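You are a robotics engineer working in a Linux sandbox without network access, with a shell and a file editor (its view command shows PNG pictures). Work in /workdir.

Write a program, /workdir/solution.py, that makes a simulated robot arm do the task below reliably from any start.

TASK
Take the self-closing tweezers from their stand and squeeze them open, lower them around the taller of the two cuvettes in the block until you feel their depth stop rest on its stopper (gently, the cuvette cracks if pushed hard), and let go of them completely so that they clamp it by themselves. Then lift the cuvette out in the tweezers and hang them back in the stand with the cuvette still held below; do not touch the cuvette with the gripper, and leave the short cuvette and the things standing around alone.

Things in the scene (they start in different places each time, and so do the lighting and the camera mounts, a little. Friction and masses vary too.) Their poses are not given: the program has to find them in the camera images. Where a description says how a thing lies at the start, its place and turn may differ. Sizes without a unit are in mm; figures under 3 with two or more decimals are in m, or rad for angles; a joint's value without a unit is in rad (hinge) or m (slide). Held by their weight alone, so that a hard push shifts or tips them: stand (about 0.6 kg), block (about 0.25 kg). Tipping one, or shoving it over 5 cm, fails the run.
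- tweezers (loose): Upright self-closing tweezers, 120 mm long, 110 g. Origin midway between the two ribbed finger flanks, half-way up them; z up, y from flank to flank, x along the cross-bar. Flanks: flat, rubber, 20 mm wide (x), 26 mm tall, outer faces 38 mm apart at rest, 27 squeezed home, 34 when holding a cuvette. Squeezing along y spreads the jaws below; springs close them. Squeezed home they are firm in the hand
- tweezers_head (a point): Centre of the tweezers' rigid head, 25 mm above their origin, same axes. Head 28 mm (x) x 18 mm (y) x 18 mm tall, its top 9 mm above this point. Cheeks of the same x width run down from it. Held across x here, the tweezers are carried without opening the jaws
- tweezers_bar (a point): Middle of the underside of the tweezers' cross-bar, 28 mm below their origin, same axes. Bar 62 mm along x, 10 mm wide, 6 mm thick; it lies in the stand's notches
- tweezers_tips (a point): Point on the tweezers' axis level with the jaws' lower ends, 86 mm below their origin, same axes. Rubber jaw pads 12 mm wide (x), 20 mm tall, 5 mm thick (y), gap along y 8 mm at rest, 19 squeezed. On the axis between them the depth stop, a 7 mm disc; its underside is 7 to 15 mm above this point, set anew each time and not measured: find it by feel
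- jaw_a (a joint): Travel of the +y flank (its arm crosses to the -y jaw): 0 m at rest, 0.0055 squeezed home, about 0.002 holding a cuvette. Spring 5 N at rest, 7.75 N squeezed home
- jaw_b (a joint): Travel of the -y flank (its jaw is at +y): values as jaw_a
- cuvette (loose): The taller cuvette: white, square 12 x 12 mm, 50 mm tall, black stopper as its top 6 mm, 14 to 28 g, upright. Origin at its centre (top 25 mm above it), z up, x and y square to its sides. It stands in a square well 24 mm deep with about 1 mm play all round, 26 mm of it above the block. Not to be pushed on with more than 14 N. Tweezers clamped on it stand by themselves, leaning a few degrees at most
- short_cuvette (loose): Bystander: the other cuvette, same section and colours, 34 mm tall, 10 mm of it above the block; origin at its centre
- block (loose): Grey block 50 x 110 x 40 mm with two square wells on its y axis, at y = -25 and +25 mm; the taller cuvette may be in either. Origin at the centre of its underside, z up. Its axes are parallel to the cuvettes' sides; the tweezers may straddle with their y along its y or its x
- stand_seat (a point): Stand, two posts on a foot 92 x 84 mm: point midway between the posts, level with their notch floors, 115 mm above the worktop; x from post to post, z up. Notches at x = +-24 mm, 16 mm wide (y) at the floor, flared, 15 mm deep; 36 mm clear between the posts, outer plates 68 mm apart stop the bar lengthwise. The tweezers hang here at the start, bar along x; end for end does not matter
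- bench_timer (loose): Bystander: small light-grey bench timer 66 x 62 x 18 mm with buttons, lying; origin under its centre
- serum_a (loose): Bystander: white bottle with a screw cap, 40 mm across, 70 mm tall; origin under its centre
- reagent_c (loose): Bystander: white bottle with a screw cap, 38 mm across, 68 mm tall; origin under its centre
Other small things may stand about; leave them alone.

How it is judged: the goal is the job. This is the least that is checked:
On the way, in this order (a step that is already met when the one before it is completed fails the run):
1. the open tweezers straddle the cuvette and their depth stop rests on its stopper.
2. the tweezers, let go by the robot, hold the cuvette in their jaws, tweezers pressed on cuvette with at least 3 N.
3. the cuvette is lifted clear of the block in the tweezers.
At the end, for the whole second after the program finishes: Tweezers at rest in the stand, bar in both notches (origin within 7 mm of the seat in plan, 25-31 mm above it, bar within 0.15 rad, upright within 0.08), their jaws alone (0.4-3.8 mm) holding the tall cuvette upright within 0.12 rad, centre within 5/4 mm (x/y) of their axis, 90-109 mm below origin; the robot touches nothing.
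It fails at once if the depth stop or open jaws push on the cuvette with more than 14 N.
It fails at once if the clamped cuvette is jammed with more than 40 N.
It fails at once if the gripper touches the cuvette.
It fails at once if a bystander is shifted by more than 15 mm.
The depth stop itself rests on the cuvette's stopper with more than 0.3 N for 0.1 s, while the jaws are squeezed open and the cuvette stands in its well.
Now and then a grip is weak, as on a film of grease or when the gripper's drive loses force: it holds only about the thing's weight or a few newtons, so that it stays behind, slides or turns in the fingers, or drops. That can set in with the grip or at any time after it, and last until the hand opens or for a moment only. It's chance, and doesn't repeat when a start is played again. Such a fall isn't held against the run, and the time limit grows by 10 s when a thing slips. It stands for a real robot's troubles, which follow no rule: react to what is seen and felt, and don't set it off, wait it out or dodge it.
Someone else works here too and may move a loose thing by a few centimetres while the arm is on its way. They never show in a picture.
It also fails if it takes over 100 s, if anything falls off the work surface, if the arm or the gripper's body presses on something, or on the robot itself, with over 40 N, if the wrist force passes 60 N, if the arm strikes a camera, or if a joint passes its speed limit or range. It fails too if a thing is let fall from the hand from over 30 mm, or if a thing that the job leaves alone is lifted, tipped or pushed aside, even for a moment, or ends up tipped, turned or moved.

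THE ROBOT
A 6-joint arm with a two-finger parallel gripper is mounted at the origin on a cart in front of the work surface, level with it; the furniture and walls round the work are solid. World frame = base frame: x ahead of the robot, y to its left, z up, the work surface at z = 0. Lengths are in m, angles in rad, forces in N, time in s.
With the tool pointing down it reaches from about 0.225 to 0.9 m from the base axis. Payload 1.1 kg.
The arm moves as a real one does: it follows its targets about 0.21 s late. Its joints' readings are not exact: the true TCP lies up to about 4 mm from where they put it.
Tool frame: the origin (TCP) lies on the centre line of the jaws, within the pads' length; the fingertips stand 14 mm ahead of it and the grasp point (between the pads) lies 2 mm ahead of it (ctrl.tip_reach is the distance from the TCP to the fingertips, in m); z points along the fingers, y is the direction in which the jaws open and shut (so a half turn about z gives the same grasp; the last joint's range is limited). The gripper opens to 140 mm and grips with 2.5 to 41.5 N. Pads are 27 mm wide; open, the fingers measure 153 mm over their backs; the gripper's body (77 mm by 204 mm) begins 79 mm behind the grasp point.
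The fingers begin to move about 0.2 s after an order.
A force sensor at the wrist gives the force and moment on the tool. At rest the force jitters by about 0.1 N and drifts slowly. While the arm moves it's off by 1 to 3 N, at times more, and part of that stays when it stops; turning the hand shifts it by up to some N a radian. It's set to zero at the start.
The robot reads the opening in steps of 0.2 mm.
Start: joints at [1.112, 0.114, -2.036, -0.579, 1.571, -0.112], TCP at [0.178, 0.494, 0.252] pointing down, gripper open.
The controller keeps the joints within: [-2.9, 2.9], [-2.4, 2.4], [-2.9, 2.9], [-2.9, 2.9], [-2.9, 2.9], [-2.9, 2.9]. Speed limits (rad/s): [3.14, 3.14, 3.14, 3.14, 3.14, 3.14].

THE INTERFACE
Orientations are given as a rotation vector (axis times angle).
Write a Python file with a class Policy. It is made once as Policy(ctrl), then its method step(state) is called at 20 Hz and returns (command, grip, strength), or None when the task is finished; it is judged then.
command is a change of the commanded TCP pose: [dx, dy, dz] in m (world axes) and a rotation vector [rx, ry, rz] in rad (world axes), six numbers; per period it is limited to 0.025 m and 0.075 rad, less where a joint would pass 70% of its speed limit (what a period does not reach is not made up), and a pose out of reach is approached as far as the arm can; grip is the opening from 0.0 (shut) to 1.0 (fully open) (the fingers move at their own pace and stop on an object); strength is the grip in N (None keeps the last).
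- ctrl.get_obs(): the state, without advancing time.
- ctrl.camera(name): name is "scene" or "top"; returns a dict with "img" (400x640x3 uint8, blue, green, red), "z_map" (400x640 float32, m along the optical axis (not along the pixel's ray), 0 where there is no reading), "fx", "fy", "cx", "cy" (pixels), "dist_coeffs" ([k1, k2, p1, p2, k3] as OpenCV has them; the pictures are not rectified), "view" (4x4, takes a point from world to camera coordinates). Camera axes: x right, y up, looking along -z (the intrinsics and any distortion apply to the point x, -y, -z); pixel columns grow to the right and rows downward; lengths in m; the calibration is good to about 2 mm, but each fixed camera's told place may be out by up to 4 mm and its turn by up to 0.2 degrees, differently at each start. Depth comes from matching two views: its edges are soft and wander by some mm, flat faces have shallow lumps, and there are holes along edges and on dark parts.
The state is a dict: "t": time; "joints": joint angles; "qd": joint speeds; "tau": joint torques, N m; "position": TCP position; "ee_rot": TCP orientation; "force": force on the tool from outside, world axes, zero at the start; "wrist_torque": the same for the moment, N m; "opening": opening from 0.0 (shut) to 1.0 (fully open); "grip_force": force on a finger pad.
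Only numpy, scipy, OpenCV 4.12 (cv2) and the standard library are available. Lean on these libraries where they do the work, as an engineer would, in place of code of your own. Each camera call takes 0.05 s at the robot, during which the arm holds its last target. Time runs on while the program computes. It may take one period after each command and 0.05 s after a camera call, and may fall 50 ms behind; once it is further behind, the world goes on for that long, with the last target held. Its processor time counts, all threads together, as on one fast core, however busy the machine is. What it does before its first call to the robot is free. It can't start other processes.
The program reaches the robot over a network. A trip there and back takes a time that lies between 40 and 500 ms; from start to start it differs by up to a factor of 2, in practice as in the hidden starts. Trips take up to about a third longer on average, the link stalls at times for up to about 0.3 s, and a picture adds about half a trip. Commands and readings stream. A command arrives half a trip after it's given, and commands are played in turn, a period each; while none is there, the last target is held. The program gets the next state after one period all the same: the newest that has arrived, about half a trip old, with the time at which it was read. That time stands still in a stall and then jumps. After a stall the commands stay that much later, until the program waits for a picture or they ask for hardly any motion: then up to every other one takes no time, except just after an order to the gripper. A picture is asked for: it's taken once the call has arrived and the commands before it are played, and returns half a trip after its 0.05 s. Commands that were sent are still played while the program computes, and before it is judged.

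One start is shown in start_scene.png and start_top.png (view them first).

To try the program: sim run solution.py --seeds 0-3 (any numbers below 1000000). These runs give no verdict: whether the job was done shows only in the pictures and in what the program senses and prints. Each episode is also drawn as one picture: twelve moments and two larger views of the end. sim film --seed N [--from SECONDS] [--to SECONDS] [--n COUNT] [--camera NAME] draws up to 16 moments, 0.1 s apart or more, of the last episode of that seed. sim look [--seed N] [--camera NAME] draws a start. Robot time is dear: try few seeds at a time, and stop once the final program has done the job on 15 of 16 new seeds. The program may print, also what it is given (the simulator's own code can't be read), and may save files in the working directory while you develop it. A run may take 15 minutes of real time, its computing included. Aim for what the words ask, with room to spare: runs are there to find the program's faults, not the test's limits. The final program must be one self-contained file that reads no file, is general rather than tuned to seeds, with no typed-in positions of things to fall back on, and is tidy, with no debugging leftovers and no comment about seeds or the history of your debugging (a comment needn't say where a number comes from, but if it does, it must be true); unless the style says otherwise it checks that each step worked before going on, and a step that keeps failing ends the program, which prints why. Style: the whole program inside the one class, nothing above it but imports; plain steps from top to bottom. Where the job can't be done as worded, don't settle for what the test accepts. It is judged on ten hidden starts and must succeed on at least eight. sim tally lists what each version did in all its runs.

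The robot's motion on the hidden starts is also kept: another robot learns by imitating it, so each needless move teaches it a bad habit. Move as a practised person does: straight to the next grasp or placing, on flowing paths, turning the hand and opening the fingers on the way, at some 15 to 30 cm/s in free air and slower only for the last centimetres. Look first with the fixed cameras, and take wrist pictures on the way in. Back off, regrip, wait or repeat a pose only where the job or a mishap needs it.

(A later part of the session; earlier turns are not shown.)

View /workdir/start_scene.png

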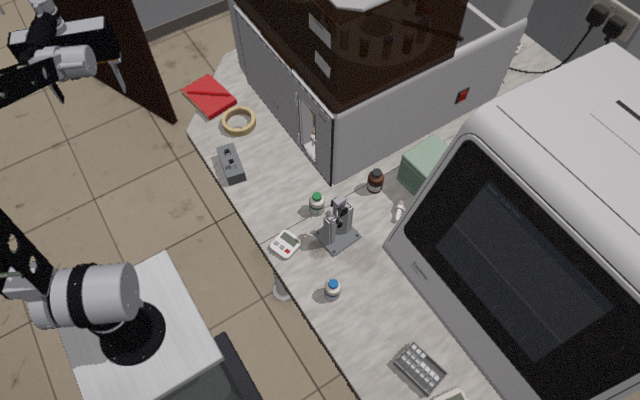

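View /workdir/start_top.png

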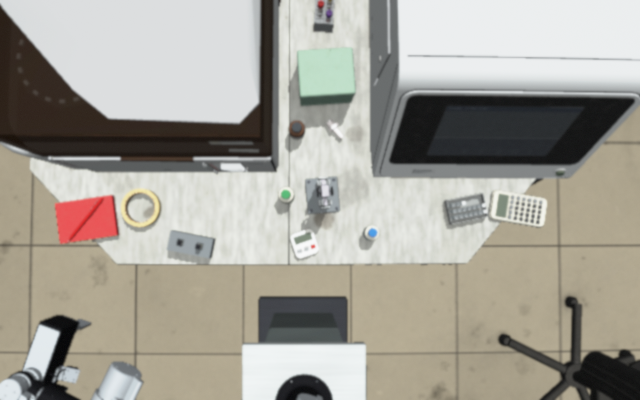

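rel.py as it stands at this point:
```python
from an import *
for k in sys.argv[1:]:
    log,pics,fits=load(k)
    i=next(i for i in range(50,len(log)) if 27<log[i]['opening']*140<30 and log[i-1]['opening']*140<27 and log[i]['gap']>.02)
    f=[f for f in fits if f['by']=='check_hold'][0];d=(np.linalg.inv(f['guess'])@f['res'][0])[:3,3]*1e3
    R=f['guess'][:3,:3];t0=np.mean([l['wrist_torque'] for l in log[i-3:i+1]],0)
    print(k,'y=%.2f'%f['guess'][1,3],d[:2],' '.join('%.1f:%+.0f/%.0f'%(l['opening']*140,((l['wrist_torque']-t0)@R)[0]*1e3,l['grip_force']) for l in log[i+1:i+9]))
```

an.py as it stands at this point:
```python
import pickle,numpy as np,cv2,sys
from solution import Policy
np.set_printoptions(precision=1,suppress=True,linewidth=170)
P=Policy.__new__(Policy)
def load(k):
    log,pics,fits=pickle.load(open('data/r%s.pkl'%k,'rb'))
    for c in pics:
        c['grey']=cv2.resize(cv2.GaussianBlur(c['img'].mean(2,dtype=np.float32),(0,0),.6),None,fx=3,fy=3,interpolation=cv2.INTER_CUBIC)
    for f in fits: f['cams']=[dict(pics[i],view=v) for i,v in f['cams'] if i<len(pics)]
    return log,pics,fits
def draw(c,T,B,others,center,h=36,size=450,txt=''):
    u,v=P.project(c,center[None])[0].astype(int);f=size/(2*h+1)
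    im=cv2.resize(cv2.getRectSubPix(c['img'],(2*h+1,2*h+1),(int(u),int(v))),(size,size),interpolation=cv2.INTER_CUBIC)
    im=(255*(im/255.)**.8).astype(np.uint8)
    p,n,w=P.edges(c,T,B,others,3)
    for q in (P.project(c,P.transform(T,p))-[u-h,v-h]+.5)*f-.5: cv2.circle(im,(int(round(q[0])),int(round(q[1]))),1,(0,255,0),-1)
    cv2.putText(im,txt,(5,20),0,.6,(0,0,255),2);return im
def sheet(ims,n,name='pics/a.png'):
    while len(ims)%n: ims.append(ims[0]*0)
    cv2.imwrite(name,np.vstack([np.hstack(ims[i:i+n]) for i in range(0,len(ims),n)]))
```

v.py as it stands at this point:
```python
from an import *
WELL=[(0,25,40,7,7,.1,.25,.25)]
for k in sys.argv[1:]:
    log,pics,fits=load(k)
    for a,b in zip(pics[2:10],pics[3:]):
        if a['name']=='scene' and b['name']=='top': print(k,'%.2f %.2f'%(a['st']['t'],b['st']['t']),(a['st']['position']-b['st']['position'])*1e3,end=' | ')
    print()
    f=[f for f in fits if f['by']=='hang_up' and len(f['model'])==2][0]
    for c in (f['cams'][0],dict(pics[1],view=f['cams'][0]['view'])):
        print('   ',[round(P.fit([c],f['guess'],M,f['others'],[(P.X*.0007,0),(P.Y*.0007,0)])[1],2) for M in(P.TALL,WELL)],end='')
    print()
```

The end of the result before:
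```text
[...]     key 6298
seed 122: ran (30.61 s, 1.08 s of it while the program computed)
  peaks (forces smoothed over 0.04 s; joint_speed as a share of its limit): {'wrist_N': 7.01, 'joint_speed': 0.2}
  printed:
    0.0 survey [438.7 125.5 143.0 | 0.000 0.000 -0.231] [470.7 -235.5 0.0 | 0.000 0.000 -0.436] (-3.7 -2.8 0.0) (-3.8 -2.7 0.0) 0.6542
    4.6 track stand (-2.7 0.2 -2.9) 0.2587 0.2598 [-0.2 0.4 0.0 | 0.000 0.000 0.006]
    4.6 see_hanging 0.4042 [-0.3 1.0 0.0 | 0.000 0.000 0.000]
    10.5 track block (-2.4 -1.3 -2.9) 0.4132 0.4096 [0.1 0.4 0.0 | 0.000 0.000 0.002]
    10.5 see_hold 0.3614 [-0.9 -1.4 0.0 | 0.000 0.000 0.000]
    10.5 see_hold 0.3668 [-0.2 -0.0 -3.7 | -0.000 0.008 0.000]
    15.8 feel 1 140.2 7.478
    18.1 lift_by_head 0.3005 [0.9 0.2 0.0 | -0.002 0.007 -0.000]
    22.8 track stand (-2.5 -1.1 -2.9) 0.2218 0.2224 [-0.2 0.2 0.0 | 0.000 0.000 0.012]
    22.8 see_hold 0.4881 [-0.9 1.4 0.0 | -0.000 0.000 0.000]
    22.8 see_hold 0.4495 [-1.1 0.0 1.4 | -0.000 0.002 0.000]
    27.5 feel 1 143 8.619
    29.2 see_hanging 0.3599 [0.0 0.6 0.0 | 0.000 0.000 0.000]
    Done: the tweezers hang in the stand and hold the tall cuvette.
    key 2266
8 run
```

```bash
cd /workdir; python3 rel.py 30774 2>&1 | tail -1; sed -i "s/check_hold/see_hold/" rel.py; python3 rel.py 30774 30086 35102 9008 14955 17610 6298 2266; cat > v.py <<'E'
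from an import *
ims=[]
for k in sys.argv[1:]:
    log,pics,fits=load(k)
    t=[f for f in fits if f['by']=='track'];h=[f for f in fits if f['by']=='see_hold']
    for f,dz in((t[5],.04),(t[4],.04),(t[-1],-.06)):
        T=f['res'][0];ims.append(draw(f['cams'][0],T,f['model'],f['others'],P.transform(f['guess'],np.array([0,0,dz])),45,360,k))
    f=h[0]
    for T in(f['guess'],f['res'][0]): ims.append(draw(f['cams'][0],T,f['model'],f['others'],P.transform(f['guess'],np.array([0,0,-.05])),22,360,k))
sheet(ims,5)
E
python3 v.py 30086 14955 6298 2266 35102
```

View /workdir/pics/a.png

```text
IndexError: list index out of range
30774 y=0.27 [-0.1  1.3] 29.7:-9/7 30.8:-5/7 31.9:-2/7 32.8:-3/6 34.3:-68/5 35.4:-16/0 35.8:-1/0 37.4:-2/0
30086 y=-0.32 [-3. -2.] 28.6:+6/7 29.7:-10/7 31.0:-9/7 32.5:+77/6 33.6:+126/6 34.9:+48/2 35.4:-15/0 37.0:-22/0
35102 y=0.23 [-0.1 -0.1] 28.6:-15/7 29.7:-9/7 30.8:-50/7 32.1:-140/6 32.7:-179/6 34.1:-198/5 35.6:-10/0 36.7:-18/0
9008 y=0.27 [-1.3  1.9] 29.2:-5/7 30.5:-4/7 31.0:-14/7 32.8:-22/6 33.9:-114/6 35.0:-135/2 36.1:-23/0 37.4:-4/0
14955 y=-0.23 [-1.4 -1.2] 28.5:+20/7 29.6:+12/7 30.5:+10/7 31.7:+10/7 33.0:+146/6 33.6:+186/6 35.4:+41/0 36.3:+8/0
17610 y=0.16 [-0.5 -0. ] 28.5:-9/7 29.6:-3/7 30.8:-11/7 32.1:+1/7 32.8:-3/6 33.4:+3/6 35.4:-6/0 36.3:-7/0
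6298 y=-0.16 [-3.5 -2.4] 28.5:+3/7 29.7:+14/7 30.7:+3/7 32.1:+92/6 33.2:+142/6 34.3:+168/5 35.6:+22/0 36.9:+70/0
2266 y=-0.21 [-0.9 -1.4] 28.8:+6/7 30.5:-20/7 31.0:-8/7 32.1:+0/7 33.4:-50/6 35.2:+9/1 36.3:+17/0 37.6:+6/0
```

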